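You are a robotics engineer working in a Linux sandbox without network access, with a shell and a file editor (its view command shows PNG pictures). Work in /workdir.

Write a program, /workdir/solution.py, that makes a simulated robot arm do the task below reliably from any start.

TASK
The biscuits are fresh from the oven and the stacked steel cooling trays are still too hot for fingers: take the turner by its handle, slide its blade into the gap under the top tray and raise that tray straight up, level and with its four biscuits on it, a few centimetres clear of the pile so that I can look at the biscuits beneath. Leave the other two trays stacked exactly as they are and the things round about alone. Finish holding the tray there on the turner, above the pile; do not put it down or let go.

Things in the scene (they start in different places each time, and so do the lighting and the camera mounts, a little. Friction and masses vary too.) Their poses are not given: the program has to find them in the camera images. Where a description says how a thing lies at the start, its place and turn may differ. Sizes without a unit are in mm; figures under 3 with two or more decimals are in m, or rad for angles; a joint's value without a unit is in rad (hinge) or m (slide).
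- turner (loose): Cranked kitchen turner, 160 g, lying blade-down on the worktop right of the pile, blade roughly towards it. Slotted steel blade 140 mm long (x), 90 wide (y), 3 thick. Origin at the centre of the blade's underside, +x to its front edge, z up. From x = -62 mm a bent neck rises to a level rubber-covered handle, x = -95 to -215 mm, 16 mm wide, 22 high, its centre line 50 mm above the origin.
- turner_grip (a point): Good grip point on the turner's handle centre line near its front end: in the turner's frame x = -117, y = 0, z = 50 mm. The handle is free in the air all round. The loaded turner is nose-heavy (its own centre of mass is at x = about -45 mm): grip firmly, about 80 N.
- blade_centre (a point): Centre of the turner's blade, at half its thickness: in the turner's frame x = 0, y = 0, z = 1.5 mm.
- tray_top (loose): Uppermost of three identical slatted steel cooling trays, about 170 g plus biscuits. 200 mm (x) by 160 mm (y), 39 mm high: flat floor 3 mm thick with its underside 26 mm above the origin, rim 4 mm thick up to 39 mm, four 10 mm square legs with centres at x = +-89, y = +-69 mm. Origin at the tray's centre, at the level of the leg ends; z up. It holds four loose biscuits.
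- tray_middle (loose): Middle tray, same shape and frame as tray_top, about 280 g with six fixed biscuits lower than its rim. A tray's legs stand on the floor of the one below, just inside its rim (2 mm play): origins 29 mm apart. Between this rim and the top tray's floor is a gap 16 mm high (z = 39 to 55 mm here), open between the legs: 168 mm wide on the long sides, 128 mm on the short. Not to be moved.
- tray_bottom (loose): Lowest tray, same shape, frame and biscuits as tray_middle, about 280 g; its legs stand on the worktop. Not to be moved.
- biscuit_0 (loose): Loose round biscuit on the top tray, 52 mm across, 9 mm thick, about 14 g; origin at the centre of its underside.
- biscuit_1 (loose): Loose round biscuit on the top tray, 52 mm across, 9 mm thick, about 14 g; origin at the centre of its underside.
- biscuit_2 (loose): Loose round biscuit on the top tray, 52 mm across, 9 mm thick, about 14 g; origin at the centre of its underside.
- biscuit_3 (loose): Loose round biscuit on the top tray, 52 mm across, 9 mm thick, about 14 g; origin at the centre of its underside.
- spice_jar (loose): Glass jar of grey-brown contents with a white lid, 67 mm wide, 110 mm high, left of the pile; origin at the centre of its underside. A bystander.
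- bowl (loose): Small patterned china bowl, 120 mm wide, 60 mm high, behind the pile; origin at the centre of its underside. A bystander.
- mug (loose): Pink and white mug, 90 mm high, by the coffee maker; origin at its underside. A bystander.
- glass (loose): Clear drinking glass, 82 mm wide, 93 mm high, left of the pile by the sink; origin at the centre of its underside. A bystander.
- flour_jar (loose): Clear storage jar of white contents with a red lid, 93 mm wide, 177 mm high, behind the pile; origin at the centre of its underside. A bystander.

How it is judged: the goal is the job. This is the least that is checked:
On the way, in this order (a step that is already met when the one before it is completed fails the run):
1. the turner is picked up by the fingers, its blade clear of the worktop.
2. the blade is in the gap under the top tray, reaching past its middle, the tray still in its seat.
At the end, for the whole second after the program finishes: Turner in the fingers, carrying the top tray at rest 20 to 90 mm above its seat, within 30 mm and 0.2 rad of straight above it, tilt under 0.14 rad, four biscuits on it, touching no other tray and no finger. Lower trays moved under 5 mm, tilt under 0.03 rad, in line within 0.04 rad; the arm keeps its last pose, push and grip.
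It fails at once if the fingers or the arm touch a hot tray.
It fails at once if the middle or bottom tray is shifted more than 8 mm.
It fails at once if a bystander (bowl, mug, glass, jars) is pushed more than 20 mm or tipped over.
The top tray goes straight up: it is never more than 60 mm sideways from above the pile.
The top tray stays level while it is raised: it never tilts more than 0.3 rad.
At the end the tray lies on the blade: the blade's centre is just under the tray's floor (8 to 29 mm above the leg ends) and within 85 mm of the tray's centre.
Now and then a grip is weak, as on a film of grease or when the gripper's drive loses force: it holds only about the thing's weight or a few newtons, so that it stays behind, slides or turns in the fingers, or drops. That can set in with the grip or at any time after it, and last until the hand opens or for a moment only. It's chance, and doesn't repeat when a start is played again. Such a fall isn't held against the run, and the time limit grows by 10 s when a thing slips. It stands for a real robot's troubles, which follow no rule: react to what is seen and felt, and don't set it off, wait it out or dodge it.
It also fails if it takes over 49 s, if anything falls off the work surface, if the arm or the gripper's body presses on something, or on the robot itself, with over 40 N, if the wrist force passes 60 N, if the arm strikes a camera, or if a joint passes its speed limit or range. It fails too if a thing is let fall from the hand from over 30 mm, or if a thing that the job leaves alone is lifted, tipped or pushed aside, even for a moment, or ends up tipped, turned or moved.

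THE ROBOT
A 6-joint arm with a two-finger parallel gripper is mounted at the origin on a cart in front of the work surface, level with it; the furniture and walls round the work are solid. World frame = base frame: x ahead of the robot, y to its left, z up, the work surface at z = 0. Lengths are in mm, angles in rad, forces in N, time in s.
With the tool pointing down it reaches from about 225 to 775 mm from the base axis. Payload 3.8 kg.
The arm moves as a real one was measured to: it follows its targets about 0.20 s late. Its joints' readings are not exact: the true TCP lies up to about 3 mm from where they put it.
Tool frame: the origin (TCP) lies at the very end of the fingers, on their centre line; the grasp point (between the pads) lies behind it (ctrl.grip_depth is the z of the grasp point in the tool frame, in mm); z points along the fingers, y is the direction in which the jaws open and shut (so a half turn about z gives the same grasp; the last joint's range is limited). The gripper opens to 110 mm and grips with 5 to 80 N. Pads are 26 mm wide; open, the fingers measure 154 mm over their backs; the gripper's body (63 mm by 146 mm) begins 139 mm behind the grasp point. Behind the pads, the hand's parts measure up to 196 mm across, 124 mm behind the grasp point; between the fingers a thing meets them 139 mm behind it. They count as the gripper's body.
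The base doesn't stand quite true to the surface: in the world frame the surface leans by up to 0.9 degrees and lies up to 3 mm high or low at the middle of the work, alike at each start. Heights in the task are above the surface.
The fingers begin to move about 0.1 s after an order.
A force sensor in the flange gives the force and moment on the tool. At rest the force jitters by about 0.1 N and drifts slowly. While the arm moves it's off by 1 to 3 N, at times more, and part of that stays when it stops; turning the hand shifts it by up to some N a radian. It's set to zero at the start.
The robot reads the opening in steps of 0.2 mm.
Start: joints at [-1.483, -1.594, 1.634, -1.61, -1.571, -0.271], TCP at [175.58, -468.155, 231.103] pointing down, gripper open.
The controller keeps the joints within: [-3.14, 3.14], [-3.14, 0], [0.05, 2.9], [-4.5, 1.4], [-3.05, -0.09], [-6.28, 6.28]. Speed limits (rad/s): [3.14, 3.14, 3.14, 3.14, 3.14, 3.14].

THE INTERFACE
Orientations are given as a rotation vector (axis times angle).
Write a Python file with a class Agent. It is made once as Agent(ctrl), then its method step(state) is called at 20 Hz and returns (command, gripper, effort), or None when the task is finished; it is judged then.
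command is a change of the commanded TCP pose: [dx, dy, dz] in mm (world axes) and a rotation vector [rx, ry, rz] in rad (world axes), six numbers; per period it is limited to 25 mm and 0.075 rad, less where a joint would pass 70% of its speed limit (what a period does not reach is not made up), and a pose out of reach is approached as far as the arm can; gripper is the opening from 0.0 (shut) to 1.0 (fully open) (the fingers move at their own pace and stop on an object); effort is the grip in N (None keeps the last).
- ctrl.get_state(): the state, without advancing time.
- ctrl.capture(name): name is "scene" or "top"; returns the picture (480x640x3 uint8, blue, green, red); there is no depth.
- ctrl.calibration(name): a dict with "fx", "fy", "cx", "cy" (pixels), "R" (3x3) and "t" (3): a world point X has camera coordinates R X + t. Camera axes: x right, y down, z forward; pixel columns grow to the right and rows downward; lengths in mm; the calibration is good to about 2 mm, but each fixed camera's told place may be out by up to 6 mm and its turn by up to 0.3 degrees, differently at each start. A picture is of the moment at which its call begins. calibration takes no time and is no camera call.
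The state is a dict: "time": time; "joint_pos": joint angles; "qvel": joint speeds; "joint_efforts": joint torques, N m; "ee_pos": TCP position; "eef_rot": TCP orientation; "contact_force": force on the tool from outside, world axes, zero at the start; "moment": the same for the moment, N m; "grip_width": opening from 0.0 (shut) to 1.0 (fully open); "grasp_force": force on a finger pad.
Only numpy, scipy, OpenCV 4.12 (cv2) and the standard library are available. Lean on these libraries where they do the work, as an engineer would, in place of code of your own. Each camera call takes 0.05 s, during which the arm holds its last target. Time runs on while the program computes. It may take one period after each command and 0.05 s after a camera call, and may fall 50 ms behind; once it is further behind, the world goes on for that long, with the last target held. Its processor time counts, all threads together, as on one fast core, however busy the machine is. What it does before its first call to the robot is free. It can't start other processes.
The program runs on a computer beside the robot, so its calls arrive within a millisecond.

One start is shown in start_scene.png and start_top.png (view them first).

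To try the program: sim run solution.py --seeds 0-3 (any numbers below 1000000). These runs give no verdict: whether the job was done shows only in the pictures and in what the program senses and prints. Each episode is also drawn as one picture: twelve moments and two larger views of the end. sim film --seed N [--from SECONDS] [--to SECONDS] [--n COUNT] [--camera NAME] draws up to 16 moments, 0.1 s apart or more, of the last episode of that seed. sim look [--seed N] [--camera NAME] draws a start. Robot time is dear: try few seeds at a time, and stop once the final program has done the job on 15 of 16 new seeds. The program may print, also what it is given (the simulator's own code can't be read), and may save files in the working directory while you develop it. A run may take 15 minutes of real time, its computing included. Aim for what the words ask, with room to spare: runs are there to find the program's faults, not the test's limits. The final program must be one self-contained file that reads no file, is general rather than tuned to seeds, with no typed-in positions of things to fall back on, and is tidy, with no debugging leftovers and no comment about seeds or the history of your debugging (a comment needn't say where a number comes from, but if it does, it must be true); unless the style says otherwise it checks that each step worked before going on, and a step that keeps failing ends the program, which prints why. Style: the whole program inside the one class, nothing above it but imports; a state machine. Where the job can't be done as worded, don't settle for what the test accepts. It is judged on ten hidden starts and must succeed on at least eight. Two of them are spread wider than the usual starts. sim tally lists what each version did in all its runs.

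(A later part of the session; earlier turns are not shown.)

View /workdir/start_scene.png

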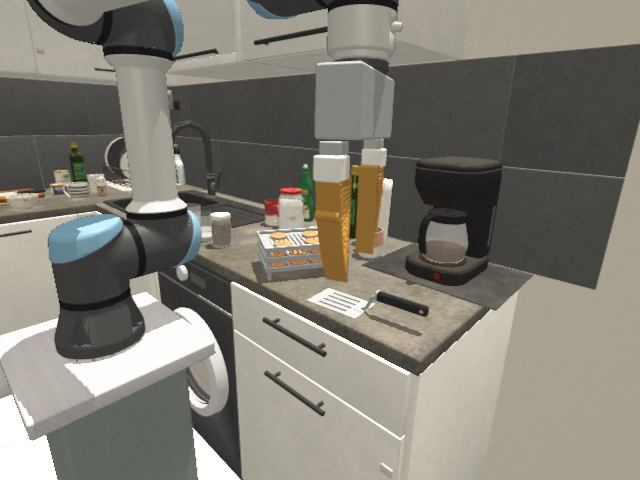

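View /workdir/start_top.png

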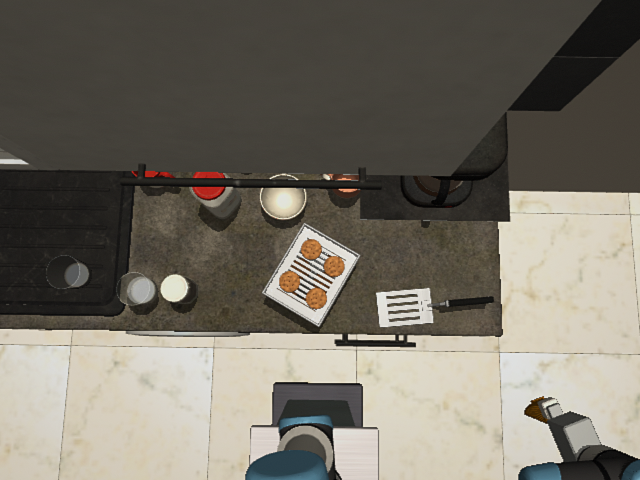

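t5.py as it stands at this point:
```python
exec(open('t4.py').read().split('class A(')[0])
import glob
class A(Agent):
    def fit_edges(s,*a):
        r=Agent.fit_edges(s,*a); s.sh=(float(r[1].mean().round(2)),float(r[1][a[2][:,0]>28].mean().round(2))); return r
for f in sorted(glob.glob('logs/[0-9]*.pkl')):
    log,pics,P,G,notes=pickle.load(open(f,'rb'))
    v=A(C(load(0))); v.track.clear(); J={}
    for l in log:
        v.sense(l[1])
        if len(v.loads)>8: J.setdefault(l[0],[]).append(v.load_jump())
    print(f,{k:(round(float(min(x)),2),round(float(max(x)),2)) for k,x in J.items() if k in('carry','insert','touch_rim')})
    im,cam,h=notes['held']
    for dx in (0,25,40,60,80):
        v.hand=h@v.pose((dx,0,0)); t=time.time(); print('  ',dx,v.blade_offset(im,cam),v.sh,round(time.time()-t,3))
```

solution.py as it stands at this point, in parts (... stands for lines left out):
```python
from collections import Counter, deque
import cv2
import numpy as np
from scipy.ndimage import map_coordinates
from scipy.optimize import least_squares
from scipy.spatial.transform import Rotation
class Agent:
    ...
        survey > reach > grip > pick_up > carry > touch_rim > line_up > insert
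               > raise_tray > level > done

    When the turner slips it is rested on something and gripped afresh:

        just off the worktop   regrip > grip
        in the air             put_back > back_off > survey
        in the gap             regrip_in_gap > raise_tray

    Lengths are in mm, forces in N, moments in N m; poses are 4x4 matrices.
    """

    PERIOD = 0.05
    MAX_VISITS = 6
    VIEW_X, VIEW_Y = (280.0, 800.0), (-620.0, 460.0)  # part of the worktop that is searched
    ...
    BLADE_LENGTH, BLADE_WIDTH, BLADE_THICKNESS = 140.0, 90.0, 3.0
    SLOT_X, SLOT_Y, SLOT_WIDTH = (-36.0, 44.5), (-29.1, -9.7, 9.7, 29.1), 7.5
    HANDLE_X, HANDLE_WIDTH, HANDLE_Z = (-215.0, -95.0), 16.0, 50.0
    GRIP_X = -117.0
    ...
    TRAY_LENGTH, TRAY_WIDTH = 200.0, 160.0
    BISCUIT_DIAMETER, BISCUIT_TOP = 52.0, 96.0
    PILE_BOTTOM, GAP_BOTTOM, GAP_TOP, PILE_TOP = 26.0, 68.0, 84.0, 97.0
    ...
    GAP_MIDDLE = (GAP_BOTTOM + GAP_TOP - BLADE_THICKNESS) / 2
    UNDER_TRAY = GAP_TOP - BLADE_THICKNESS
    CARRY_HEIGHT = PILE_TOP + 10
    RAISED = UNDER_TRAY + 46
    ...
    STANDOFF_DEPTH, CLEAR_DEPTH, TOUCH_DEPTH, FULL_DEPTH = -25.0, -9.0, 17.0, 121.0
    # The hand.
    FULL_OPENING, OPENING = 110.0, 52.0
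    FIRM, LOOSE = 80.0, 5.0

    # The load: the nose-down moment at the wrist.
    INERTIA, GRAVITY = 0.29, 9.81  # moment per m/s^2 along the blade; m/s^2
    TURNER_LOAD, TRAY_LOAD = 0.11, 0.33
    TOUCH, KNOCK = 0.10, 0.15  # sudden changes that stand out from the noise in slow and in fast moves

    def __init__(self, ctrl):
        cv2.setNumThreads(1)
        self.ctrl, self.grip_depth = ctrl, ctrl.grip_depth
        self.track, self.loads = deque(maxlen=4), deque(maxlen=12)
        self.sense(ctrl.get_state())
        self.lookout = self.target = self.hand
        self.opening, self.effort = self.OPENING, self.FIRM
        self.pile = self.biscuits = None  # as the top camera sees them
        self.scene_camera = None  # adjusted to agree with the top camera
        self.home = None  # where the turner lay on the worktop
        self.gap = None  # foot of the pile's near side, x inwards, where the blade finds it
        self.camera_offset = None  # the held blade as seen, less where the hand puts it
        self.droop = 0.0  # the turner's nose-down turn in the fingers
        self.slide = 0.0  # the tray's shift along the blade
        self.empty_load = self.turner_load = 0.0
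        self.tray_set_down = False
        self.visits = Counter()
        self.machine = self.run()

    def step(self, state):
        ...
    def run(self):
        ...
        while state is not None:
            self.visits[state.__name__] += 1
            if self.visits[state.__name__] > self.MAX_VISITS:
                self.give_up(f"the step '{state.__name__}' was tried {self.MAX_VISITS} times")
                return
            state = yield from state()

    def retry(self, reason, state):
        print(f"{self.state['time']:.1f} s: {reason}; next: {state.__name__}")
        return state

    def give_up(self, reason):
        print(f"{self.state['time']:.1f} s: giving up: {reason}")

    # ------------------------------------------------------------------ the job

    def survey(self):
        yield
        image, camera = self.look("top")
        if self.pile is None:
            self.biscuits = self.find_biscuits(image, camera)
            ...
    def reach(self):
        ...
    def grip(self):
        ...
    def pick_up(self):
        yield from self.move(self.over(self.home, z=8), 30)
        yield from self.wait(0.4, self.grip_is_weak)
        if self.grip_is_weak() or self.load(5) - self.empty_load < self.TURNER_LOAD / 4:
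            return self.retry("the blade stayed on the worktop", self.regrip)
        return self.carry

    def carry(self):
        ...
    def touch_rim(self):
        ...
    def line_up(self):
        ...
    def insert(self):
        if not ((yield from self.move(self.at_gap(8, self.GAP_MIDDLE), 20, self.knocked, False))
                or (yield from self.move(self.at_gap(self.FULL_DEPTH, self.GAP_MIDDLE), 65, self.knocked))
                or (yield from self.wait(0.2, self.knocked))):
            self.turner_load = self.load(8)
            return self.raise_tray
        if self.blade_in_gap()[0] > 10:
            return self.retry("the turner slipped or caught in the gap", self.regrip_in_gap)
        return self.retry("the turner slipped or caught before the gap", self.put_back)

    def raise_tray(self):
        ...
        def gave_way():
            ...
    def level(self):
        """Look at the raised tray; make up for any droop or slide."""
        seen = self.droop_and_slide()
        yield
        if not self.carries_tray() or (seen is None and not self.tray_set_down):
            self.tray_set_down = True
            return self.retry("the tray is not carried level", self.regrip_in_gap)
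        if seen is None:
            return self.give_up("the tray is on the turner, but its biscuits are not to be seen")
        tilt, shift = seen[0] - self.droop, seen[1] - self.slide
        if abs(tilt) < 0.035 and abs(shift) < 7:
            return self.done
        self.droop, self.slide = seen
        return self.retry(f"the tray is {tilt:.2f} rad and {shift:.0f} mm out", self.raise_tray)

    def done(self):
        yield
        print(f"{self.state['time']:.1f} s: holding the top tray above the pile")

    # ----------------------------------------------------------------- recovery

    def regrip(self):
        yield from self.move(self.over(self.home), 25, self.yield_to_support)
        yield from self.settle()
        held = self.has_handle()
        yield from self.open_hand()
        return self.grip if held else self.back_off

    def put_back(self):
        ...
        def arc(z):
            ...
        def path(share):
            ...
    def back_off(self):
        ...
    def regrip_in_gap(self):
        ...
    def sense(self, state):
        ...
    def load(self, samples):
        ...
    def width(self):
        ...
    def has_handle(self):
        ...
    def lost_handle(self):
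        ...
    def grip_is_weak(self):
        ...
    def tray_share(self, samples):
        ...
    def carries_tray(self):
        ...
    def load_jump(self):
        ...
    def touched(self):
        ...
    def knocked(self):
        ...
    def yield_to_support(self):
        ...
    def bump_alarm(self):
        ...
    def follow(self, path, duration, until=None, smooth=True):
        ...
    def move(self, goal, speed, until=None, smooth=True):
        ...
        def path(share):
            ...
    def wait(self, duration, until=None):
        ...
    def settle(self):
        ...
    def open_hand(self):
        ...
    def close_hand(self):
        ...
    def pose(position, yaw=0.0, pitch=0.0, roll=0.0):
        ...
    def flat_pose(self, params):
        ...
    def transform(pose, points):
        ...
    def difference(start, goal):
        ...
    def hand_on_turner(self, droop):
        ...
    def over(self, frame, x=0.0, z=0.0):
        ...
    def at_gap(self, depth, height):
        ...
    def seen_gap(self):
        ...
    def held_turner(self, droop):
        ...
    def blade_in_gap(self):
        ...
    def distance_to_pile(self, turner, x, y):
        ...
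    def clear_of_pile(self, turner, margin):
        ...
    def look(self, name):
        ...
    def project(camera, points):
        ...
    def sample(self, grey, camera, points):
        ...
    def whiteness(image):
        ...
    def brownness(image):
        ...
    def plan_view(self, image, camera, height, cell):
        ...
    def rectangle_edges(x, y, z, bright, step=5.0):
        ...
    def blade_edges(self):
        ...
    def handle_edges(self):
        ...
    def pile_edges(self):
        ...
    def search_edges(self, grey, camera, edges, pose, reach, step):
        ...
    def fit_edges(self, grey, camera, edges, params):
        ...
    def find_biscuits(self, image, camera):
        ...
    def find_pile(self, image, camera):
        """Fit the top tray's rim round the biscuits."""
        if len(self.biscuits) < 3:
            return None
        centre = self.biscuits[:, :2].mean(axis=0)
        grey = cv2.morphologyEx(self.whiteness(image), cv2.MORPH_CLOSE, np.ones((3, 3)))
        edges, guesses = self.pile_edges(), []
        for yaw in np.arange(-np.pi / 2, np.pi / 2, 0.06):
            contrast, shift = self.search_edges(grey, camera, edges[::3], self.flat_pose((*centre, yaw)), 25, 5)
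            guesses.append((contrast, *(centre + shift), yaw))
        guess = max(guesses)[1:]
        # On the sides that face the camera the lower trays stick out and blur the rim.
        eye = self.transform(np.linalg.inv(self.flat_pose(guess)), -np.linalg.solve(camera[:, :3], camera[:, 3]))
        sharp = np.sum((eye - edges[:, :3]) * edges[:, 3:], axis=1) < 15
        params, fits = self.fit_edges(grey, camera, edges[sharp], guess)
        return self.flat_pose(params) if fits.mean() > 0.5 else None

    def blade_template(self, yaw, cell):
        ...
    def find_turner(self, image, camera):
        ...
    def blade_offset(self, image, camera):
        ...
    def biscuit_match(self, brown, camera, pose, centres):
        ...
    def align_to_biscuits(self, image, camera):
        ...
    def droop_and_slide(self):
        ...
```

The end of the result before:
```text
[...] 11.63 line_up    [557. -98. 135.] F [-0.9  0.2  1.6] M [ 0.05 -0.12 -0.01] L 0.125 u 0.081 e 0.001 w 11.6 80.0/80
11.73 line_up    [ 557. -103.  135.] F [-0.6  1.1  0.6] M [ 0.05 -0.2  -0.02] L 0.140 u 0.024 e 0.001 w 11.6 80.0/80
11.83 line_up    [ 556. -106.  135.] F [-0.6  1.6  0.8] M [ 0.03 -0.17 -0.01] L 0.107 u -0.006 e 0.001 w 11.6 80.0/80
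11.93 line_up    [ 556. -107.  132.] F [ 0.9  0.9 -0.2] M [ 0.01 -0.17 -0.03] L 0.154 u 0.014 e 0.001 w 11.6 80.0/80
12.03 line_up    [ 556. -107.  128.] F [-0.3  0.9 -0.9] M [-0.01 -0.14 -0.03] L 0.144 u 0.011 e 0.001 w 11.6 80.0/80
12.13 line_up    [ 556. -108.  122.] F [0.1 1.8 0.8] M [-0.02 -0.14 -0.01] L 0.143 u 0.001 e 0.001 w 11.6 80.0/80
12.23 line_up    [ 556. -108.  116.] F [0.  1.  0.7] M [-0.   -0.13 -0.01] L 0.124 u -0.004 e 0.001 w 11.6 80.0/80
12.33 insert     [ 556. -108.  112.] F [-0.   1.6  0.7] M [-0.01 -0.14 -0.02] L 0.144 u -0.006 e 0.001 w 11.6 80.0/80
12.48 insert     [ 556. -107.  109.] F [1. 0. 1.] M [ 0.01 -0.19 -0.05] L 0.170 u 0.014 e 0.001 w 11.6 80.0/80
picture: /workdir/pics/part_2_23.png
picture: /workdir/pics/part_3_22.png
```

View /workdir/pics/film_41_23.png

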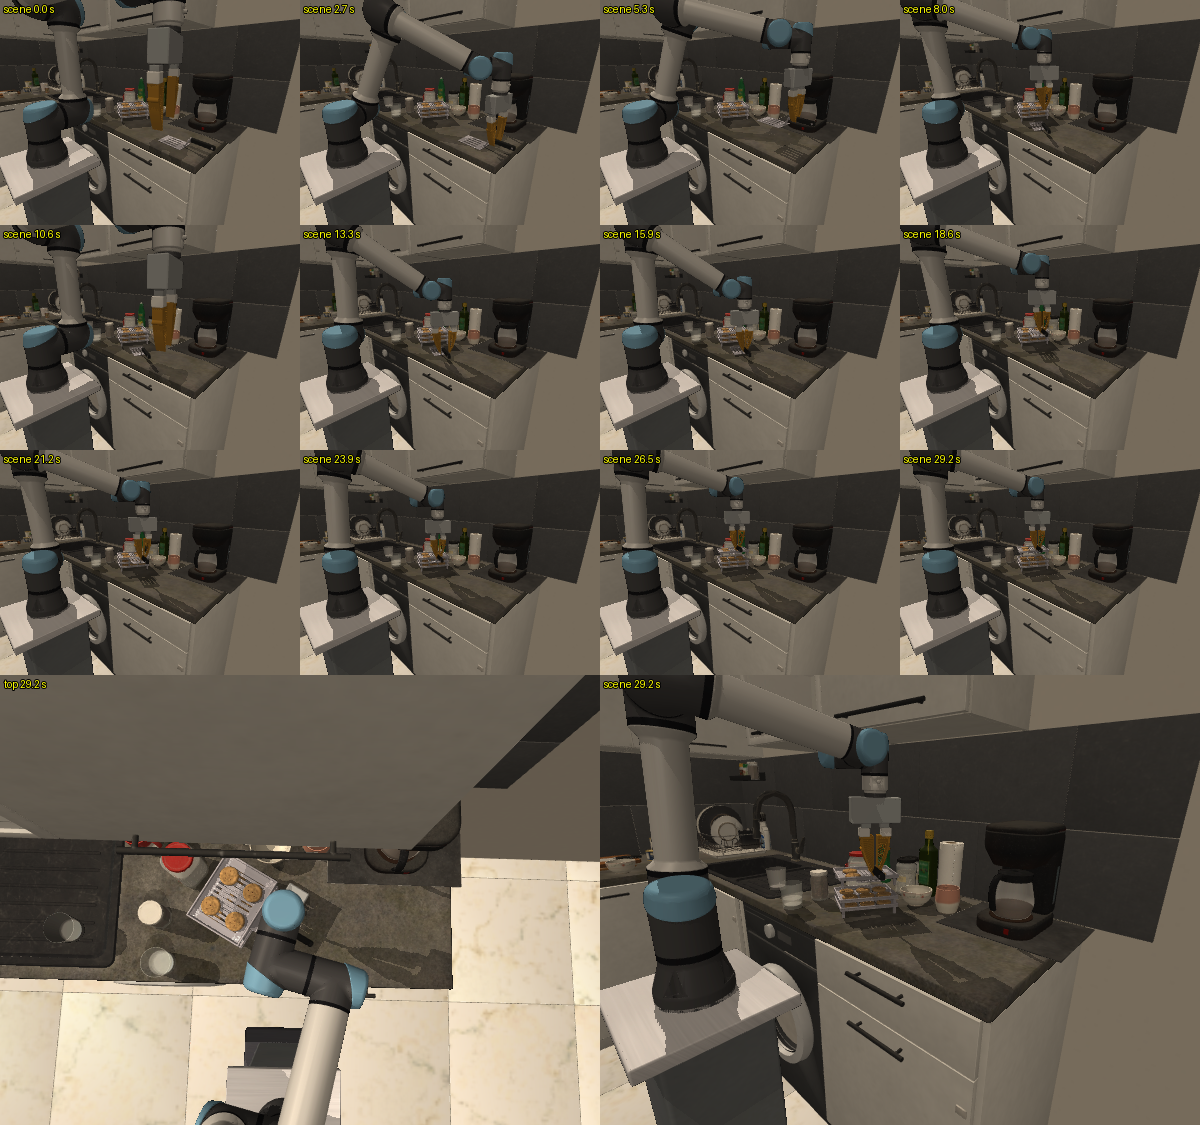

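```bash
cd /workdir; python3 - <<'E'
exec(open('ed.py').read())
rep("deque(maxlen=12)","deque(maxlen=16)"); rep("0.10, 0.15","0.12, 0.15"); rep("wait(0.4, self.grip","wait(0.5, self.grip")
rep("len(self.biscuits) < 3","len(self.biscuits) < 2")
rep("        centre = self.biscuits[:, :2].mean(axis=0)\n","        centre, reach = self.biscuits[:, :2].mean(axis=0), 25 if len(self.biscuits) == 4 else 60\n")
rep("yaw)), 25, 5)","yaw)), reach, 5)")
rep('''        if abs(tilt) < 0.035 and abs(shift) < 7:
            return self.done''','''        if abs(tilt) < 0.035 and abs(shift) < 7:
            self.report(f"the tray is seen raised, {tilt:.2f} rad from level")
            return self.done''')
between("    def retry(self","    # ------------------------------------------------------------------ the job",'''    def report(self, text):
        print(f"{self.state['time']:.1f} s: {text}")

    def retry(self, reason, state):
        self.report(f"{reason}; next: {state.__name__}")
        return state

    def give_up(self, reason):
        self.report(f"giving up: {reason}")

''')
between("    def done(self)","    # ----------------------------------------------------------------- recovery",'''    def done(self):
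        yield
        if not self.carries_tray():
            self.tray_set_down = True
            return self.retry("the turner gave way under the tray", self.regrip_in_gap)
        self.report("holding the top tray above the pile")

''')
save()
E
cat > t7.py <<'E'
exec(open('t4.py').read().split('class A(')[0])
import glob
P34=lambda c:K(c)@np.c_[c['R'],c['t']]
v=Agent(C(load(0))); out=[]
for f in sorted(glob.glob('logs/[0-9]*.pkl')):
    log,pics,P,G,notes=pickle.load(open(f,'rb'))
    im,c=pics[0][2]; cam=P34(c); v.biscuits=B=v.find_biscuits(im,cam); e=[]
    for keep in (np.argsort(B[:,0])[:2],np.argsort(B[:,0])[:3]):
        v.biscuits=B[keep]; t=time.time(); Q=v.find_pile(im,cam); e.append(None if Q is None else round(float(np.linalg.norm((Q-P)[:3,3])),1))
    a,b=pics[0][3][0],pics[-1][3][0]; cs=P34(pics[0][3][1])
    u=v.project(cs,v.transform(P,(-100,0,45)))
    crop=lambda i:cv2.resize(cv2.getRectSubPix(i,(80,50),tuple(np.round(u+(10,0)))),None,fx=4,fy=4,interpolation=cv2.INTER_CUBIC)
    print(f,len(B),e,round(time.time()-t,2),sorted({l[0] for l in log}&{'regrip_in_gap','put_back'}))
    if 'regrip_in_gap' in {l[0] for l in log} or f.endswith('1089.pkl'):
        A,Bb=[cv2.cvtColor(crop(i),6) for i in (a,b)]; out.append(np.vstack([crop(a),crop(b),np.dstack([Bb,Bb,A])]))
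cv2.imwrite('a.png',np.hstack(out))
E
python3 t7.py
```

View /workdir/a.png

```bash
cd /workdir; sed -n 1,420p solution.py
```

```text
logs/4937_612.pkl 4 [0.0, 0.0] 0.17 []
logs/4970_552.pkl 4 [0.0, 0.0] 0.17 []
logs/5016_1025.pkl 4 [1.0, 1.0] 0.16 []
logs/5032_2434.pkl 4 [0.0, 0.0] 0.17 ['regrip_in_gap']
logs/5043_2546.pkl 4 [0.1, 0.0] 0.17 []
logs/5045_2554.pkl 4 [0.8, 0.8] 0.17 ['put_back']
logs/5074_2645.pkl 4 [0.0, 0.0] 0.17 []
logs/5136_1559.pkl 4 [0.1, 0.1] 0.17 ['put_back', 'regrip_in_gap']
logs/5146_-61.pkl 4 [0.0, 0.0] 0.17 []
logs/5243_1648.pkl 4 [0.1, 0.1] 0.18 ['regrip_in_gap']
logs/5277_1852.pkl 4 [0.0, 0.1] 0.18 []
logs/5386_1089.pkl 4 [0.0, 0.0] 0.2 ['put_back']
logs/5465_1654.pkl 4 [0.0, 0.0] 0.19 ['regrip_in_gap']
logs/5527_1007.pkl 4 [0.0, 0.0] 0.19 ['put_back']
logs/5536_1825.pkl 4 [0.0, 0.0] 0.19 ['regrip_in_gap']
logs/5629_300.pkl 4 [0.0, 0.0] 0.2 []
logs/5634_1764.pkl 4 [2.9, 2.9] 0.2 []
logs/5704_1676.pkl 4 [0.0, 0.0] 0.2 []
logs/5748_1212.pkl 4 [0.0, 0.0] 0.2 []
logs/6066_1477.pkl 4 [0.1, 0.1] 0.2 ['put_back']
```

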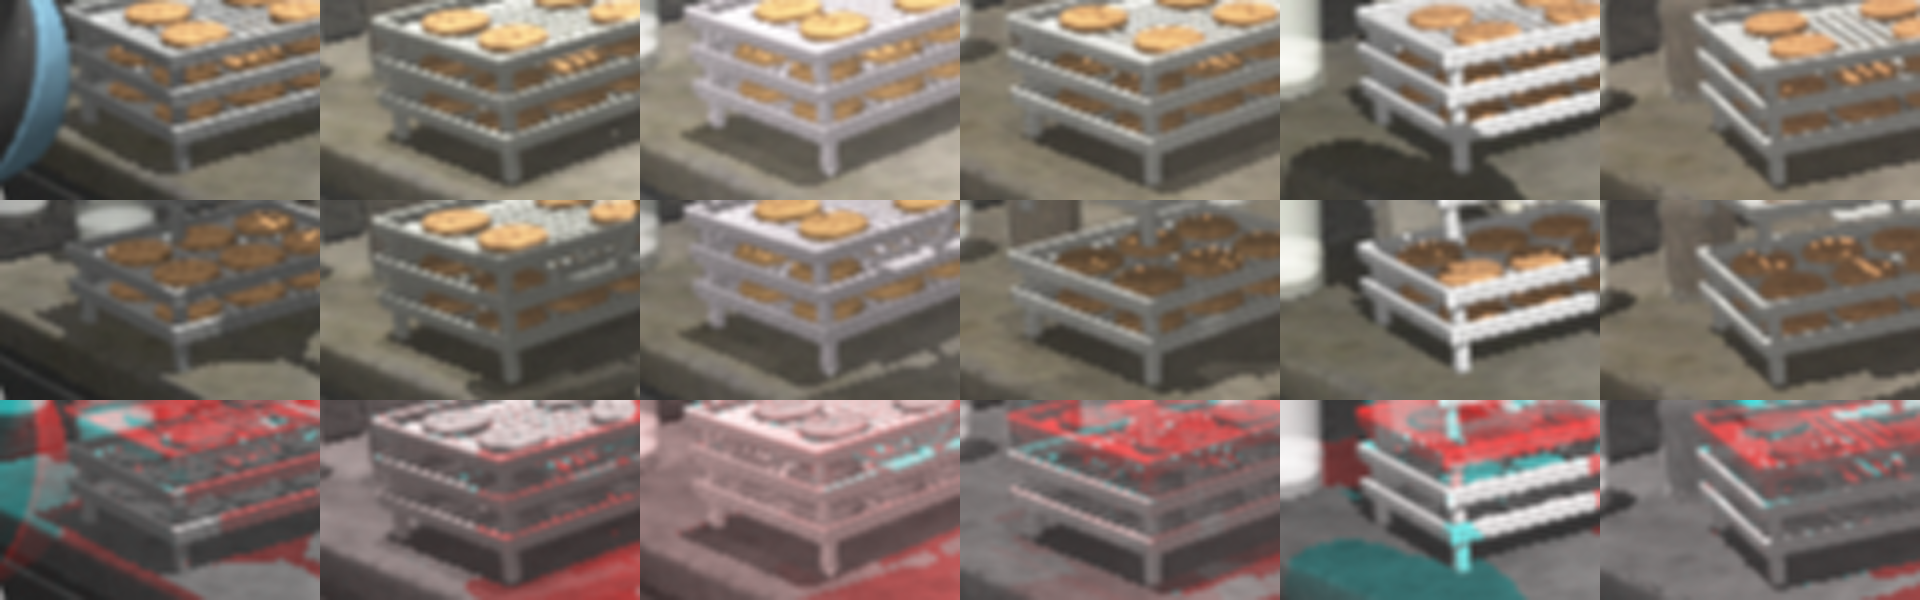

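```text
from collections import Counter, deque

import cv2
import numpy as np
from scipy.ndimage import map_coordinates
from scipy.optimize import least_squares
from scipy.spatial.transform import Rotation


class Agent:
    """Raises the top cooling tray on a kitchen turner.

    A state machine. Each state is a generator that yields once per control
    period and returns the next state:

        survey > reach > grip > pick_up > carry > touch_rim > line_up > insert
               > raise_tray > level > done

    When the turner slips it is rested on something and gripped afresh:

        just off the worktop   regrip > grip
        in the air             put_back > back_off > survey
        in the gap             regrip_in_gap > raise_tray

    Lengths are in mm, forces in N, moments in N m; poses are 4x4 matrices.
    """

    PERIOD = 0.05
    MAX_VISITS = 6
    VIEW_X, VIEW_Y = (280.0, 800.0), (-620.0, 460.0)  # part of the worktop that is searched

    # The turner, in its own frame.
    BLADE_LENGTH, BLADE_WIDTH, BLADE_THICKNESS = 140.0, 90.0, 3.0
    SLOT_X, SLOT_Y, SLOT_WIDTH = (-36.0, 44.5), (-29.1, -9.7, 9.7, 29.1), 7.5
    HANDLE_X, HANDLE_WIDTH, HANDLE_Z = (-215.0, -95.0), 16.0, 50.0
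    GRIP_X = -117.0

    # The pile, with heights above the worktop.
    TRAY_LENGTH, TRAY_WIDTH = 200.0, 160.0
    BISCUIT_DIAMETER, BISCUIT_TOP = 52.0, 96.0
    PILE_BOTTOM, GAP_BOTTOM, GAP_TOP, PILE_TOP = 26.0, 68.0, 84.0, 97.0

    # Heights of the blade's underside.
    GAP_MIDDLE = (GAP_BOTTOM + GAP_TOP - BLADE_THICKNESS) / 2
    UNDER_TRAY = GAP_TOP - BLADE_THICKNESS
    CARRY_HEIGHT = PILE_TOP + 10
    RAISED = UNDER_TRAY + 46

    # Depths of the blade's front edge past the near side of the pile.
    STANDOFF_DEPTH, CLEAR_DEPTH, TOUCH_DEPTH, FULL_DEPTH = -25.0, -9.0, 17.0, 121.0

    # The hand.
    FULL_OPENING, OPENING = 110.0, 52.0
    FIRM, LOOSE = 80.0, 5.0

    # The load: the nose-down moment at the wrist.
    INERTIA, GRAVITY = 0.29, 9.81  # moment per m/s^2 along the blade; m/s^2
    TURNER_LOAD, TRAY_LOAD = 0.11, 0.33
    TOUCH, KNOCK = 0.12, 0.15  # sudden changes that stand out from the noise in slow and in fast moves

    def __init__(self, ctrl):
        cv2.setNumThreads(1)
        self.ctrl, self.grip_depth = ctrl, ctrl.grip_depth
        self.track, self.loads = deque(maxlen=4), deque(maxlen=16)
        self.sense(ctrl.get_state())
        self.lookout = self.target = self.hand
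        self.opening, self.effort = self.OPENING, self.FIRM
        self.pile = self.biscuits = None  # as the top camera sees them
        self.scene_camera = None  # adjusted to agree with the top camera
        self.home = None  # where the turner lay on the worktop
        self.gap = None  # foot of the pile's near side, x inwards, where the blade finds it
        self.camera_offset = None  # the held blade as seen, less where the hand puts it
        self.droop = 0.0  # the turner's nose-down turn in the fingers
        self.slide = 0.0  # the tray's shift along the blade
        self.empty_load = self.turner_load = 0.0
        self.tray_set_down = False
        self.visits = Counter()
        self.machine = self.run()

    def step(self, state):
        self.sense(state)
        previous = self.target
        try:
            next(self.machine)
        except StopIteration:
            return None
        return np.concatenate(self.difference(previous, self.target)), self.opening / self.FULL_OPENING, self.effort

    def run(self):
        state = self.survey
        while state is not None:
            self.visits[state.__name__] += 1
            if self.visits[state.__name__] > self.MAX_VISITS:
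                self.give_up(f"the step '{state.__name__}' was tried {self.MAX_VISITS} times")
                return
            state = yield from state()

    def report(self, text):
        print(f"{self.state['time']:.1f} s: {text}")

    def retry(self, reason, state):
        self.report(f"{reason}; next: {state.__name__}")
        return state

    def give_up(self, reason):
        self.report(f"giving up: {reason}")

    # ------------------------------------------------------------------ the job

    def survey(self):
        yield
        image, camera = self.look("top")
        if self.pile is None:
            self.biscuits = self.find_biscuits(image, camera)
            self.pile = self.find_pile(image, camera)
        if self.pile is None:
            return self.retry("the pile is not to be seen", self.survey)
        self.home = self.find_turner(image, camera)
        if self.home is None:
            return self.retry("the turner is not to be seen lying flat", self.survey)
        if self.distance_to_pile(self.home, self.GRIP_X, 0) < self.OPENING / 2 + 40:
            return self.give_up("the handle lies too near the hot trays")
        return self.reach

    def reach(self):
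        yield from self.move(self.over(self.home, z=55), 260)
        if (yield from self.move(self.over(self.home), 70, self.bump_alarm())):
            return self.retry("the fingers met something", self.back_off)
        if not (yield from self.settle()):
            return self.retry("the hand did not get to the handle", self.back_off)
        if self.scene_camera is None:
            self.scene_camera = self.align_to_biscuits(*self.look("scene"))
        return self.grip

    def grip(self):
        yield from self.close_hand()
        if not self.has_handle():
            return self.retry("the fingers missed the handle", self.back_off)
        if self.grip_is_weak():
            return self.retry("the grip is weak", self.regrip)
        return self.pick_up

    def pick_up(self):
        yield from self.move(self.over(self.home, z=8), 30)
        yield from self.wait(0.5, self.grip_is_weak)
        if self.grip_is_weak() or self.load(5) - self.empty_load < self.TURNER_LOAD / 4:
            return self.retry("the blade stayed on the worktop", self.regrip)
        return self.carry

    def carry(self):
        """Bring the blade before the pile, and see where it really is."""
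        self.gap = self.seen_gap()
        clear = self.clear_of_pile(self.home, 12)
        if ((yield from self.move(self.over(clear, z=8), 60, self.knocked))
                or (yield from self.move(self.over(clear, z=self.CARRY_HEIGHT), 120, self.knocked))
                or self.blade_offset(*self.look("top")) is None
                or (yield from self.move(self.at_gap(self.STANDOFF_DEPTH, self.CARRY_HEIGHT), 180, self.knocked))):
            return self.retry("the turner slipped on the way", self.put_back)
        yield from self.settle()
        self.camera_offset = self.blade_offset(*self.look("top"))
        if self.camera_offset is None or self.grip_is_weak():
            return self.retry("the blade is not where the hand should hold it", self.put_back)
        self.gap[:2, 3] -= self.camera_offset
        return self.touch_rim

    def touch_rim(self):
        """Learn the gap's height by lowering the blade's edge onto the top tray's rim."""
        above = self.at_gap(self.TOUCH_DEPTH, self.CARRY_HEIGHT)
        if ((yield from self.move(self.at_gap(self.CLEAR_DEPTH, self.CARRY_HEIGHT), 50, self.knocked))
                or (yield from self.move(above, 21, self.knocked, smooth=False))):
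            return self.retry("the turner slipped or struck the pile", self.put_back)
        yield from self.wait(0.15)
        # Drawing back on the way down makes the rim's friction add to the moment, not cancel it.
        felt = yield from self.move(self.at_gap(3, self.PILE_TOP - 10), 13, self.touched, smooth=False)
        error = self.blade_in_gap()[2] + 1.0 - self.PILE_TOP  # the touch is felt about 1 mm late
        if not felt or self.grip_is_weak() or error > 7:
            yield from self.move(self.at_gap(self.blade_in_gap()[0], self.CARRY_HEIGHT), 30)
            return self.retry("the blade did not meet the rim as it should", self.put_back)
        self.gap[2, 3] += error
        return self.line_up

    def line_up(self):
        yield from self.move(self.at_gap(self.blade_in_gap()[0] - 2, self.PILE_TOP + 4), 30)
        yield from self.move(self.at_gap(self.CLEAR_DEPTH, self.PILE_TOP + 4), 45)
        yield from self.move(self.at_gap(self.CLEAR_DEPTH, self.GAP_MIDDLE), 50)
        yield from self.wait(0.1)
        offset = self.blade_offset(*self.look("top"))
        if self.grip_is_weak() or offset is None or np.linalg.norm(offset - self.camera_offset) > 5:
            return self.retry("the turner slipped before the gap", self.put_back)
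        return self.insert

    def insert(self):
        if not ((yield from self.move(self.at_gap(8, self.GAP_MIDDLE), 20, self.knocked, False))
                or (yield from self.move(self.at_gap(self.FULL_DEPTH, self.GAP_MIDDLE), 65, self.knocked))
                or (yield from self.wait(0.2, self.knocked))):
            self.turner_load = self.load(8)
            return self.raise_tray
        if self.blade_in_gap()[0] > 10:
            return self.retry("the turner slipped or caught in the gap", self.regrip_in_gap)
        return self.retry("the turner slipped or caught before the gap", self.put_back)

    def raise_tray(self):
        """Go straight up; the tray's weight must come on in time and stay on."""
        aloft = self.UNDER_TRAY + (28 if self.tray_set_down else 18)
        carried = False

        def gave_way():
            nonlocal carried
            carried |= self.tray_share(5) > 0.75
            due = carried or self.blade_in_gap()[2] > aloft
            return self.grip_is_weak() or (due and self.tray_share(2) < 0.5)

        stopped = yield from self.move(self.at_gap(self.FULL_DEPTH - self.slide, self.RAISED), 28, gave_way)
        yield from self.settle()
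        if not self.carries_tray():
            self.tray_set_down |= carried
            return self.retry("the turner gave way under the tray", self.regrip_in_gap)
        return self.retry("the grip faltered but holds", self.raise_tray) if stopped else self.level

    def level(self):
        """Look at the raised tray; make up for any droop or slide."""
        seen = self.droop_and_slide()
        yield
        if not self.carries_tray() or (seen is None and not self.tray_set_down):
            self.tray_set_down = True
            return self.retry("the tray is not carried level", self.regrip_in_gap)
        if seen is None:
            return self.give_up("the tray is on the turner, but its biscuits are not to be seen")
        tilt, shift = seen[0] - self.droop, seen[1] - self.slide
        if abs(tilt) < 0.035 and abs(shift) < 7:
            self.report(f"the tray is seen raised, {tilt:.2f} rad from level")
            return self.done
        self.droop, self.slide = seen
        return self.retry(f"the tray is {tilt:.2f} rad and {shift:.0f} mm out", self.raise_tray)

    def done(self):
        yield
        if not self.carries_tray():
            self.tray_set_down = True
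            return self.retry("the turner gave way under the tray", self.regrip_in_gap)
        self.report("holding the top tray above the pile")

    # ----------------------------------------------------------------- recovery

    def regrip(self):
        yield from self.move(self.over(self.home), 25, self.yield_to_support)
        yield from self.settle()
        held = self.has_handle()
        yield from self.open_hand()
        return self.grip if held else self.back_off

    def put_back(self):
        """Lay the turner down where it lay, swinging it about its front edge, which may be dragging."""
        depth, _, height = self.blade_in_gap()
        if depth > self.STANDOFF_DEPTH and height > self.GAP_BOTTOM - 10:
            yield from self.move(self.target @ self.pose((self.STANDOFF_DEPTH - depth, 0, 0)), 50)
        edge = self.BLADE_LENGTH / 2 - self.GRIP_X

        def arc(z):
            return edge - np.sqrt(edge ** 2 - z * (z + 2 * self.HANDLE_Z))

        home = self.clear_of_pile(self.home, 60)
        x, _, height = (np.linalg.inv(home) @ self.target @ np.linalg.inv(self.hand_on_turner(0)))[:3, 3]
        height = np.clip(height, 0, self.CARRY_HEIGHT)
        shift = min(0, x - arc(height))  # a steeply hanging blade can be pulled but not pushed

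        def path(share):
            z = height * (1 - share)
            return self.over(home, shift + arc(z), z)

        yield from self.move(path(0), 150, self.lost_handle)
        yield from self.follow(path, 0.4 + height / 70, self.yield_to_support)
        yield from self.move(self.over(home), 80, self.yield_to_support)
        yield from self.settle()
        return self.back_off

    def back_off(self):
        yield from self.open_hand()
        above = self.target.copy()
        above[2, 3] = max(above[2, 3], self.PILE_TOP + 40)
        yield from self.move(above, 150)
        yield from self.move(self.lookout, 260)
        return self.survey

    def regrip_in_gap(self):
        """Rest the turner on the middle tray's rim, far enough in to balance, and grip it afresh."""
        depth = self.blade_in_gap()[0]
        yield from self.move(self.at_gap(depth, self.GAP_BOTTOM + 1.5), 30, self.yield_to_support)
        if depth < self.FULL_DEPTH - 3 and self.has_handle():
            if not self.grip_is_weak():
                self.effort = self.LOOSE
            for goal in (depth, self.FULL_DEPTH):  # handle low, so that the edge rides over the biscuits
                yield from self.move(self.at_gap(goal, self.GAP_BOTTOM - 1), 35, self.lost_handle)
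        yield from self.settle()
        if self.lost_handle() and self.blade_in_gap()[0] < self.FULL_DEPTH - 10:
            return self.retry("the turner fell from the fingers", self.back_off)
        yield from self.open_hand()
        yield from self.move(self.at_gap(self.FULL_DEPTH, self.GAP_BOTTOM), 30)
        yield from self.close_hand()
        if not self.has_handle():
            return self.retry("the handle is gone from the gap", self.back_off)
        self.turner_load = self.empty_load + self.TURNER_LOAD
        return self.raise_tray

    # ------------------------------------------------------------------ feeling

    def sense(self, state):
        """Note the hand's pose, and the nose-down wrist moment less that of the hand's own mass."""
        self.state = state
        self.hand = self.pose(state["ee_pos"])
        self.hand[:3, :3] = Rotation.from_rotvec(state["eef_rot"]).as_matrix()
        if not self.track or state["time"] > self.track[-1][0] + self.PERIOD / 2:
            self.track.append((state["time"], *state["ee_pos"]))
        acceleration = np.zeros(3)
        if len(self.track) == 4:
            track = np.array(self.track)
            acceleration = 2 * np.polyfit(track[:, 0] - state["time"], track[:, 1:] / 1000, 3)[1]
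        own = self.INERTIA * (acceleration + (0, 0, self.GRAVITY)) @ self.hand[:3, 0]
        self.loads.append(-state["moment"] @ self.hand[:3, 1] - own)

    def load(self, samples):
        return np.mean(list(self.loads)[-samples:])

    def width(self):
        return self.state["grip_width"] * self.FULL_OPENING

    def has_handle(self):
        return 0.4 * self.HANDLE_WIDTH < self.width() < 1.5 * self.HANDLE_WIDTH

    def lost_handle(self):
        return not self.has_handle()

    def grip_is_weak(self):
        return self.state["grasp_force"] < 0.9 * self.FIRM or self.lost_handle()

    def tray_share(self, samples):
        """The share of the tray's weight that is on the blade."""
        return (self.load(samples) - self.turner_load) / self.TRAY_LOAD

    def carries_tray(self):
        return not self.grip_is_weak() and self.tray_share(3) > 0.6

    def load_jump(self):
        return self.load(2) - np.median(list(self.loads)[:-4])

    def touched(self):
        return self.load_jump() < -self.TOUCH or self.grip_is_weak()

    def knocked(self):
        return abs(self.load_jump()) > self.KNOCK or self.grip_is_weak()

    def yield_to_support(self):
        """Let the handle turn in the fingers once the blade is pressed down; true if it is lost."""
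        if self.load(2) < self.empty_load - self.KNOCK:
            self.effort = self.LOOSE
        return self.lost_handle()

    def bump_alarm(self):
        before = self.state["contact_force"][2]
        return lambda: self.state["contact_force"][2] - before > 10

    # ------------------------------------------------------------------- moving

    def follow(self, path, duration, until=None, smooth=True):
        """Run the target along path(0..1); true if `until` cut the move short."""
        steps = int(np.ceil(duration / self.PERIOD))
        for share in np.arange(1, steps + 1) / steps:
            if until and until():
                return True
            self.target = path(share * share * (3 - 2 * share) if smooth else share)
            yield
        return False

    def move(self, goal, speed, until=None, smooth=True):
        """Go straight to a pose at a mean speed in mm/s."""
        start = self.target
        shift, turn = self.difference(start, goal)
        length = max(np.linalg.norm(shift), 500 * np.linalg.norm(turn))
        if length < 0.1:
            return False

        def path(share):
            pose = self.pose(start[:3, 3] + share * shift)
            pose[:3, :3] = Rotation.from_rotvec(share * turn).as_matrix() @ start[:3, :3]
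            return pose

        return (yield from self.follow(path, max(length / speed, np.sqrt(length) / 16), until, smooth))

    def wait(self, duration, until=None):
        return (yield from self.follow(lambda _: self.target, duration, until))

    def settle(self):
        return (yield from self.wait(1.0, lambda: np.linalg.norm(self.difference(self.hand, self.target)[0]) < 0.8))

    def open_hand(self):
        self.opening, self.effort = self.OPENING, self.FIRM
        self.droop = self.slide = 0.0
        yield from self.wait(1.0, lambda: self.width() > self.OPENING - 3)

    def close_hand(self):
        self.opening, self.effort = 0.0, self.FIRM
        yield from self.wait(0.15)
        self.empty_load = self.load(4)
        yield from self.wait(1.0, lambda: self.width() < self.HANDLE_WIDTH)
        yield from self.wait(0.15)

    # ----------------------------------------------------------------- geometry

    @staticmethod
    def pose(position, yaw=0.0, pitch=0.0, roll=0.0):
        matrix = np.eye(4)
        matrix[:3, :3] = Rotation.from_euler("ZYX", [yaw, pitch, roll]).as_matrix()
        matrix[:3, 3] = position
        return matrix

    def flat_pose(self, params):
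        x, y, yaw = params
        return self.pose((x, y, 0), yaw)

    @staticmethod
```

```bash
cd /workdir; python3 - <<'E'
exec(open('ed.py').read())
rep("PILE_BOTTOM, GAP_BOTTOM, GAP_TOP, PILE_TOP = 26.0, ","GAP_BOTTOM, GAP_TOP, PILE_TOP = ")
rep("tray_share(5) > 0.75","tray_share(5) > 0.6"); rep("tray_share(2) < 0.5","tray_share(2) < 0.3"); rep("tray_share(3) > 0.6","tray_share(3) > 0.4")
rep("MAX_VISITS = 6","MAX_VISITS = 7")
save()
E
sim run solution.py --seeds 100-107 | grep -v printed | sed 's/(forces smoothed.*limit)//'
```

```text
seed 100: ran (18.57 s, 0.23 s of it while the program computed)
  peaks : {'wrist_N': 3.77, 'joint_speed': 0.22}
    16.3 s: the tray is 0.04 rad and 3 mm out; next: raise_tray
    17.2 s: the tray is seen raised, -0.01 rad from level
    17.3 s: holding the top tray above the pile
seed 101: ran (17.33 s, 0.23 s of it while the program computed)
  peaks : {'wrist_N': 3.98, 'joint_speed': 0.29}
    16.0 s: the tray is seen raised, 0.01 rad from level
    16.0 s: holding the top tray above the pile
seed 102: ran (17.48 s, 0.23 s of it while the program computed)
  peaks : {'wrist_N': 4.06, 'joint_speed': 0.3}
    16.1 s: the tray is seen raised, 0.02 rad from level
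    16.2 s: holding the top tray above the pile
seed 103: ran (16.97 s, 0.23 s of it while the program computed)
  peaks : {'wrist_N': 3.65, 'joint_speed': 0.31}
    15.6 s: the tray is seen raised, 0.02 rad from level
    15.7 s: holding the top tray above the pile
seed 104: ran (19.22 s, 0.23 s of it while the program computed)
  peaks : {'wrist_N': 3.87, 'joint_speed': 0.3}
    3.8 s: the blade stayed on the worktop; next: regrip
    17.9 s: the tray is seen raised, 0.03 rad from level
    17.9 s: holding the top tray above the pile
seed 105: ran (17.54 s, 0.24 s of it while the program computed)
  peaks : {'wrist_N': 3.97, 'joint_speed': 0.38}
    16.2 s: the tray is seen raised, 0.02 rad from level
    16.2 s: holding the top tray above the pile
seed 106: ran (17.07 s, 0.23 s of it while the program computed)
  peaks : {'wrist_N': 3.77, 'joint_speed': 0.27}
    15.7 s: the tray is seen raised, 0.00 rad from level
    15.8 s: holding the top tray above the pile
seed 107: ran (17.22 s, 0.23 s of it while the program computed)
  peaks : {'wrist_N': 3.64, 'joint_speed': 0.25}
    15.9 s: the tray is seen raised, 0.03 rad from level
    15.9 s: holding the top tray above the pile
seed 100 drawn, picture: /workdir/pics/film_49_100.png
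seed 101 drawn, picture: /workdir/pics/film_49_101.png
seed 102 drawn, picture: /workdir/pics/film_49_102.png
seed 103 drawn, picture: /workdir/pics/film_49_103.png
seed 104 drawn, picture: /workdir/pics/film_49_104.png
seed 105 drawn, picture: /workdir/pics/film_49_105.png
seed 106 drawn, picture: /workdir/pics/film_49_106.png
seed 107 drawn, picture: /workdir/pics/film_49_107.png
8 run
```

```bash
cd /workdir; sim run solution.py --seeds 108-115 | grep -v -e printed -e drawn | sed 's/(forces smoothed.*limit)//'; sim tally | tail -2; cat > ends.py <<'E'
import cv2,glob,sys,numpy as np
T=[]
for s in range(int(sys.argv[1]),int(sys.argv[1])+16):
    im=cv2.imread(sorted(glob.glob(f'pics/film_*_{s}.png'))[-1])[675:]
    t=cv2.resize(im[130:290,750:990],None,fx=2,fy=2,interpolation=cv2.INTER_CUBIC); t=cv2.convertScaleAbs(t,alpha=1.5); cv2.putText(t,str(s),(5,20),0,.7,(0,255,255),2); T.append(t)
cv2.imwrite('a.png',np.vstack([np.hstack(T[i:i+4]) for i in range(0,16,4)]))
E
python3 ends.py 100
```

View /workdir/a.png

```text
seed 108: ran (19.98 s, 0.23 s of it while the program computed)
  peaks : {'wrist_N': 3.82, 'joint_speed': 0.34}
    3.7 s: the blade stayed on the worktop; next: regrip
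    17.7 s: the tray is 0.04 rad and 0 mm out; next: raise_tray
    18.6 s: the tray is seen raised, 0.01 rad from level
    18.7 s: holding the top tray above the pile
seed 109: ran (17.53 s, 0.23 s of it while the program computed)
  peaks : {'wrist_N': 3.9, 'joint_speed': 0.42}
    16.2 s: the tray is seen raised, 0.01 rad from level
    16.2 s: holding the top tray above the pile
seed 110: ran (17.07 s, 0.23 s of it while the program computed)
  peaks : {'wrist_N': 4.03, 'joint_speed': 0.35}
    15.7 s: the tray is seen raised, 0.03 rad from level
    15.8 s: holding the top tray above the pile
seed 111: ran (17.52 s, 0.22 s of it while the program computed)
  peaks : {'wrist_N': 4.13, 'joint_speed': 0.3}
    16.2 s: the tray is seen raised, 0.01 rad from level
    16.2 s: holding the top tray above the pile
seed 112: ran (17.56 s, 0.21 s of it while the program computed)
  peaks : {'wrist_N': 3.83, 'joint_speed': 0.31}
    16.2 s: the tray is seen raised, 0.02 rad from level
    16.3 s: holding the top tray above the pile
seed 113: ran (17.37 s, 0.23 s of it while the program computed)
  peaks : {'wrist_N': 3.93, 'joint_speed': 0.24}
    16.0 s: the tray is seen raised, 0.01 rad from level
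    16.1 s: holding the top tray above the pile
seed 114: ran (17.24 s, 0.19 s of it while the program computed)
  peaks : {'wrist_N': 3.68, 'joint_speed': 0.39}
    15.9 s: the tray is seen raised, 0.02 rad from level
    15.9 s: holding the top tray above the pile
seed 115: ran (17.62 s, 0.23 s of it while the program computed)
  peaks : {'wrist_N': 4.15, 'joint_speed': 0.24}
    16.3 s: the tray is seen raised, 0.01 rad from level
    16.3 s: holding the top tray above the pile
8 run
version 13, dev.py: 1 runs, on seeds 23; peak wrist force 4 N, highest fall 75 mm, largest shift of a thing to be left alone 0 mm
version 14, solution.py as it stands: 16 runs, on seeds 100-115; peak wrist force 4 N, highest fall 0 mm, largest shift of a thing to be left alone 0 mm
```

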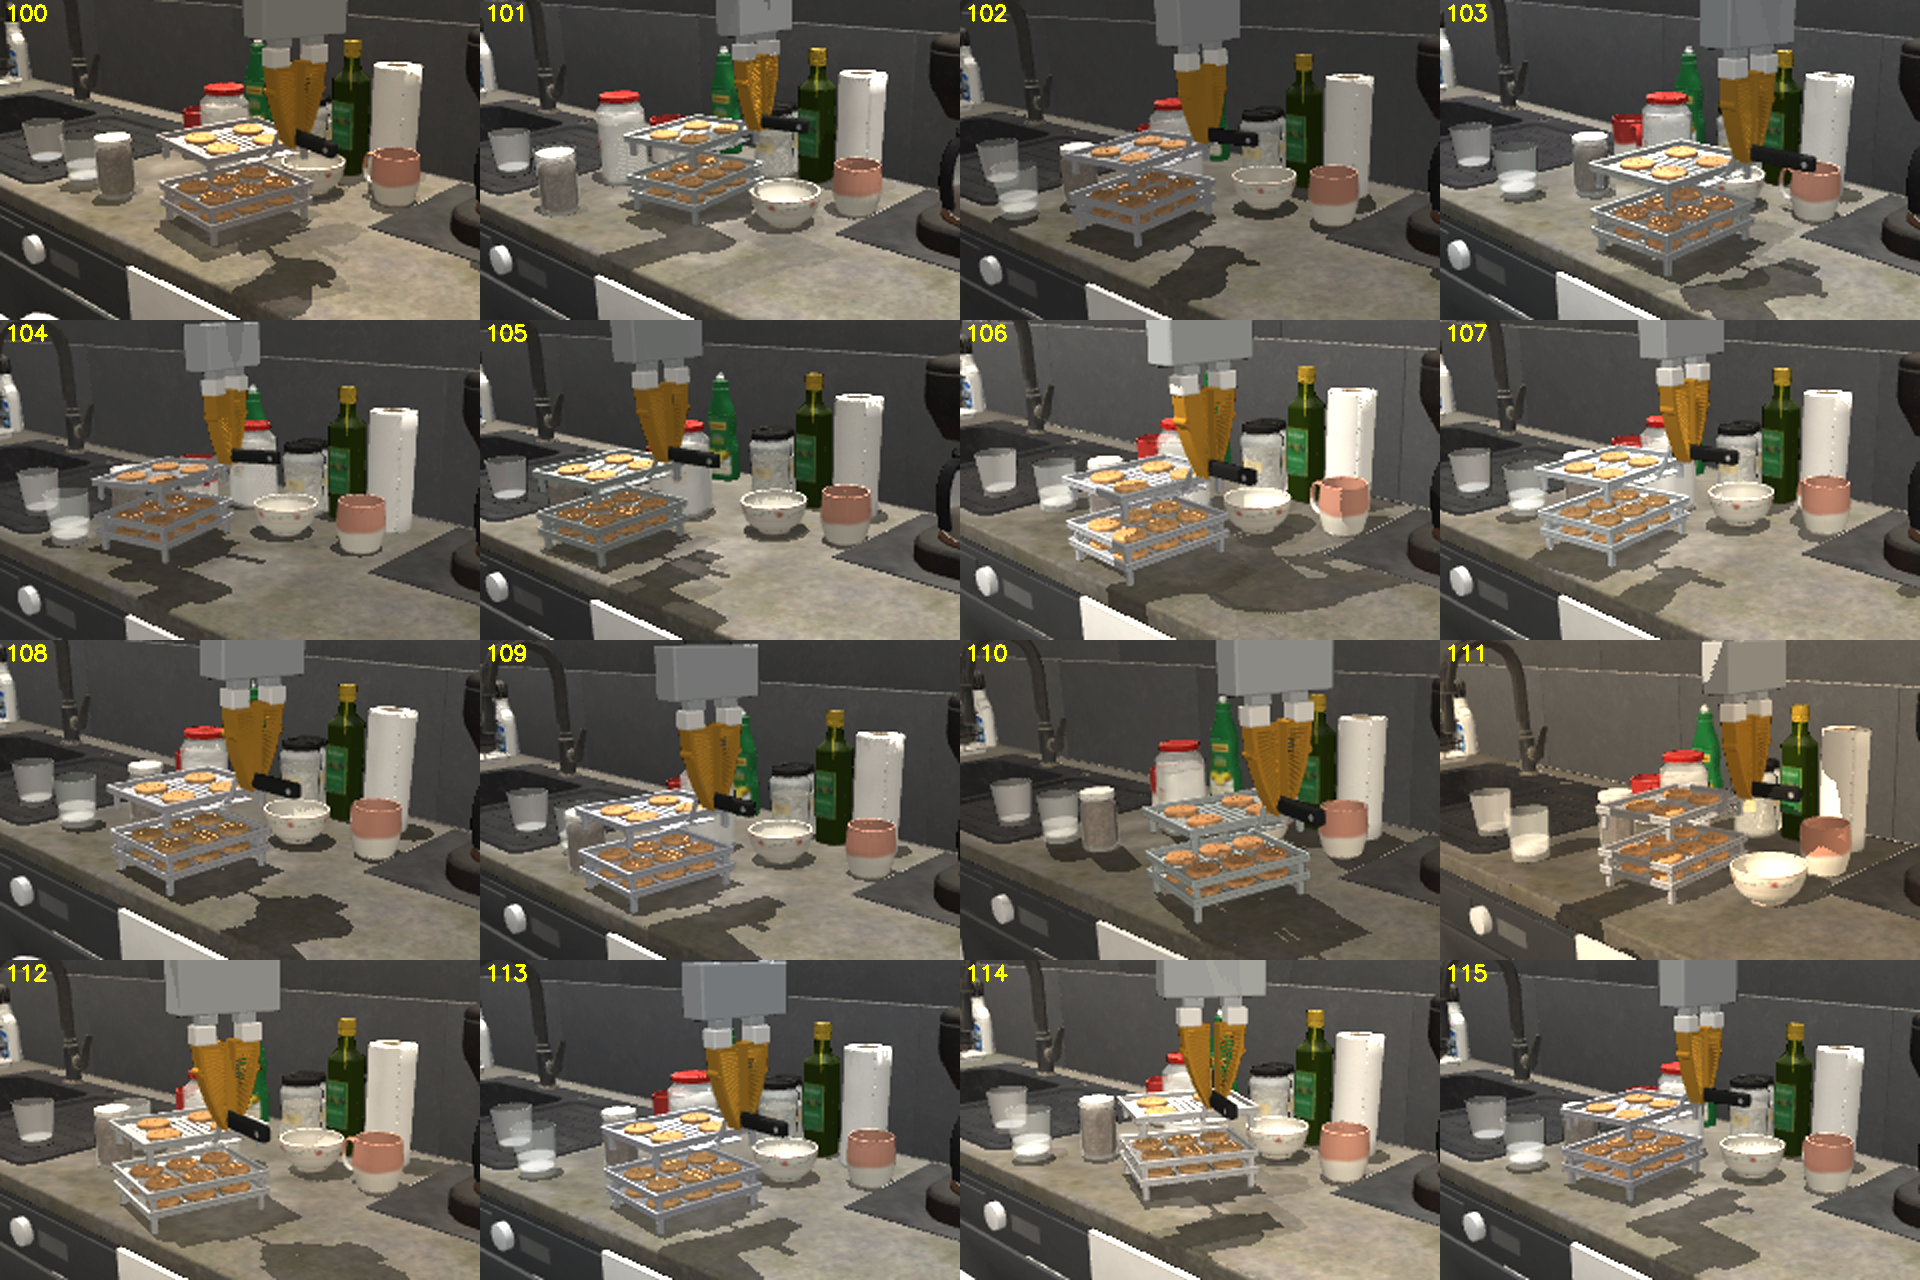

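```bash
cd /workdir; grep -n -i -E "print|seed|pickle|open\(|debug" solution.py; python3 - <<'E'
import ast,re
s=open('solution.py').read(); t=ast.parse(s); print([type(n).__name__ for n in t.body])
print('unused:',[n for n in set(re.findall(r'def (\w+)',s)+re.findall(r'\b[A-Z_]{4,}\b',s)) if len(re.findall(r'\b%s\b'%n,s))<2])
E
```

```text
99:        print(f"{self.state['time']:.1f} s: {text}")
['ImportFrom', 'Import', 'Import', 'ImportFrom', 'ImportFrom', 'ImportFrom', 'ClassDef']
unused: ['MORPH_CLOSE', 'WARP_INVERSE_MAP', 'INTER_LINEAR', '__init__']
```

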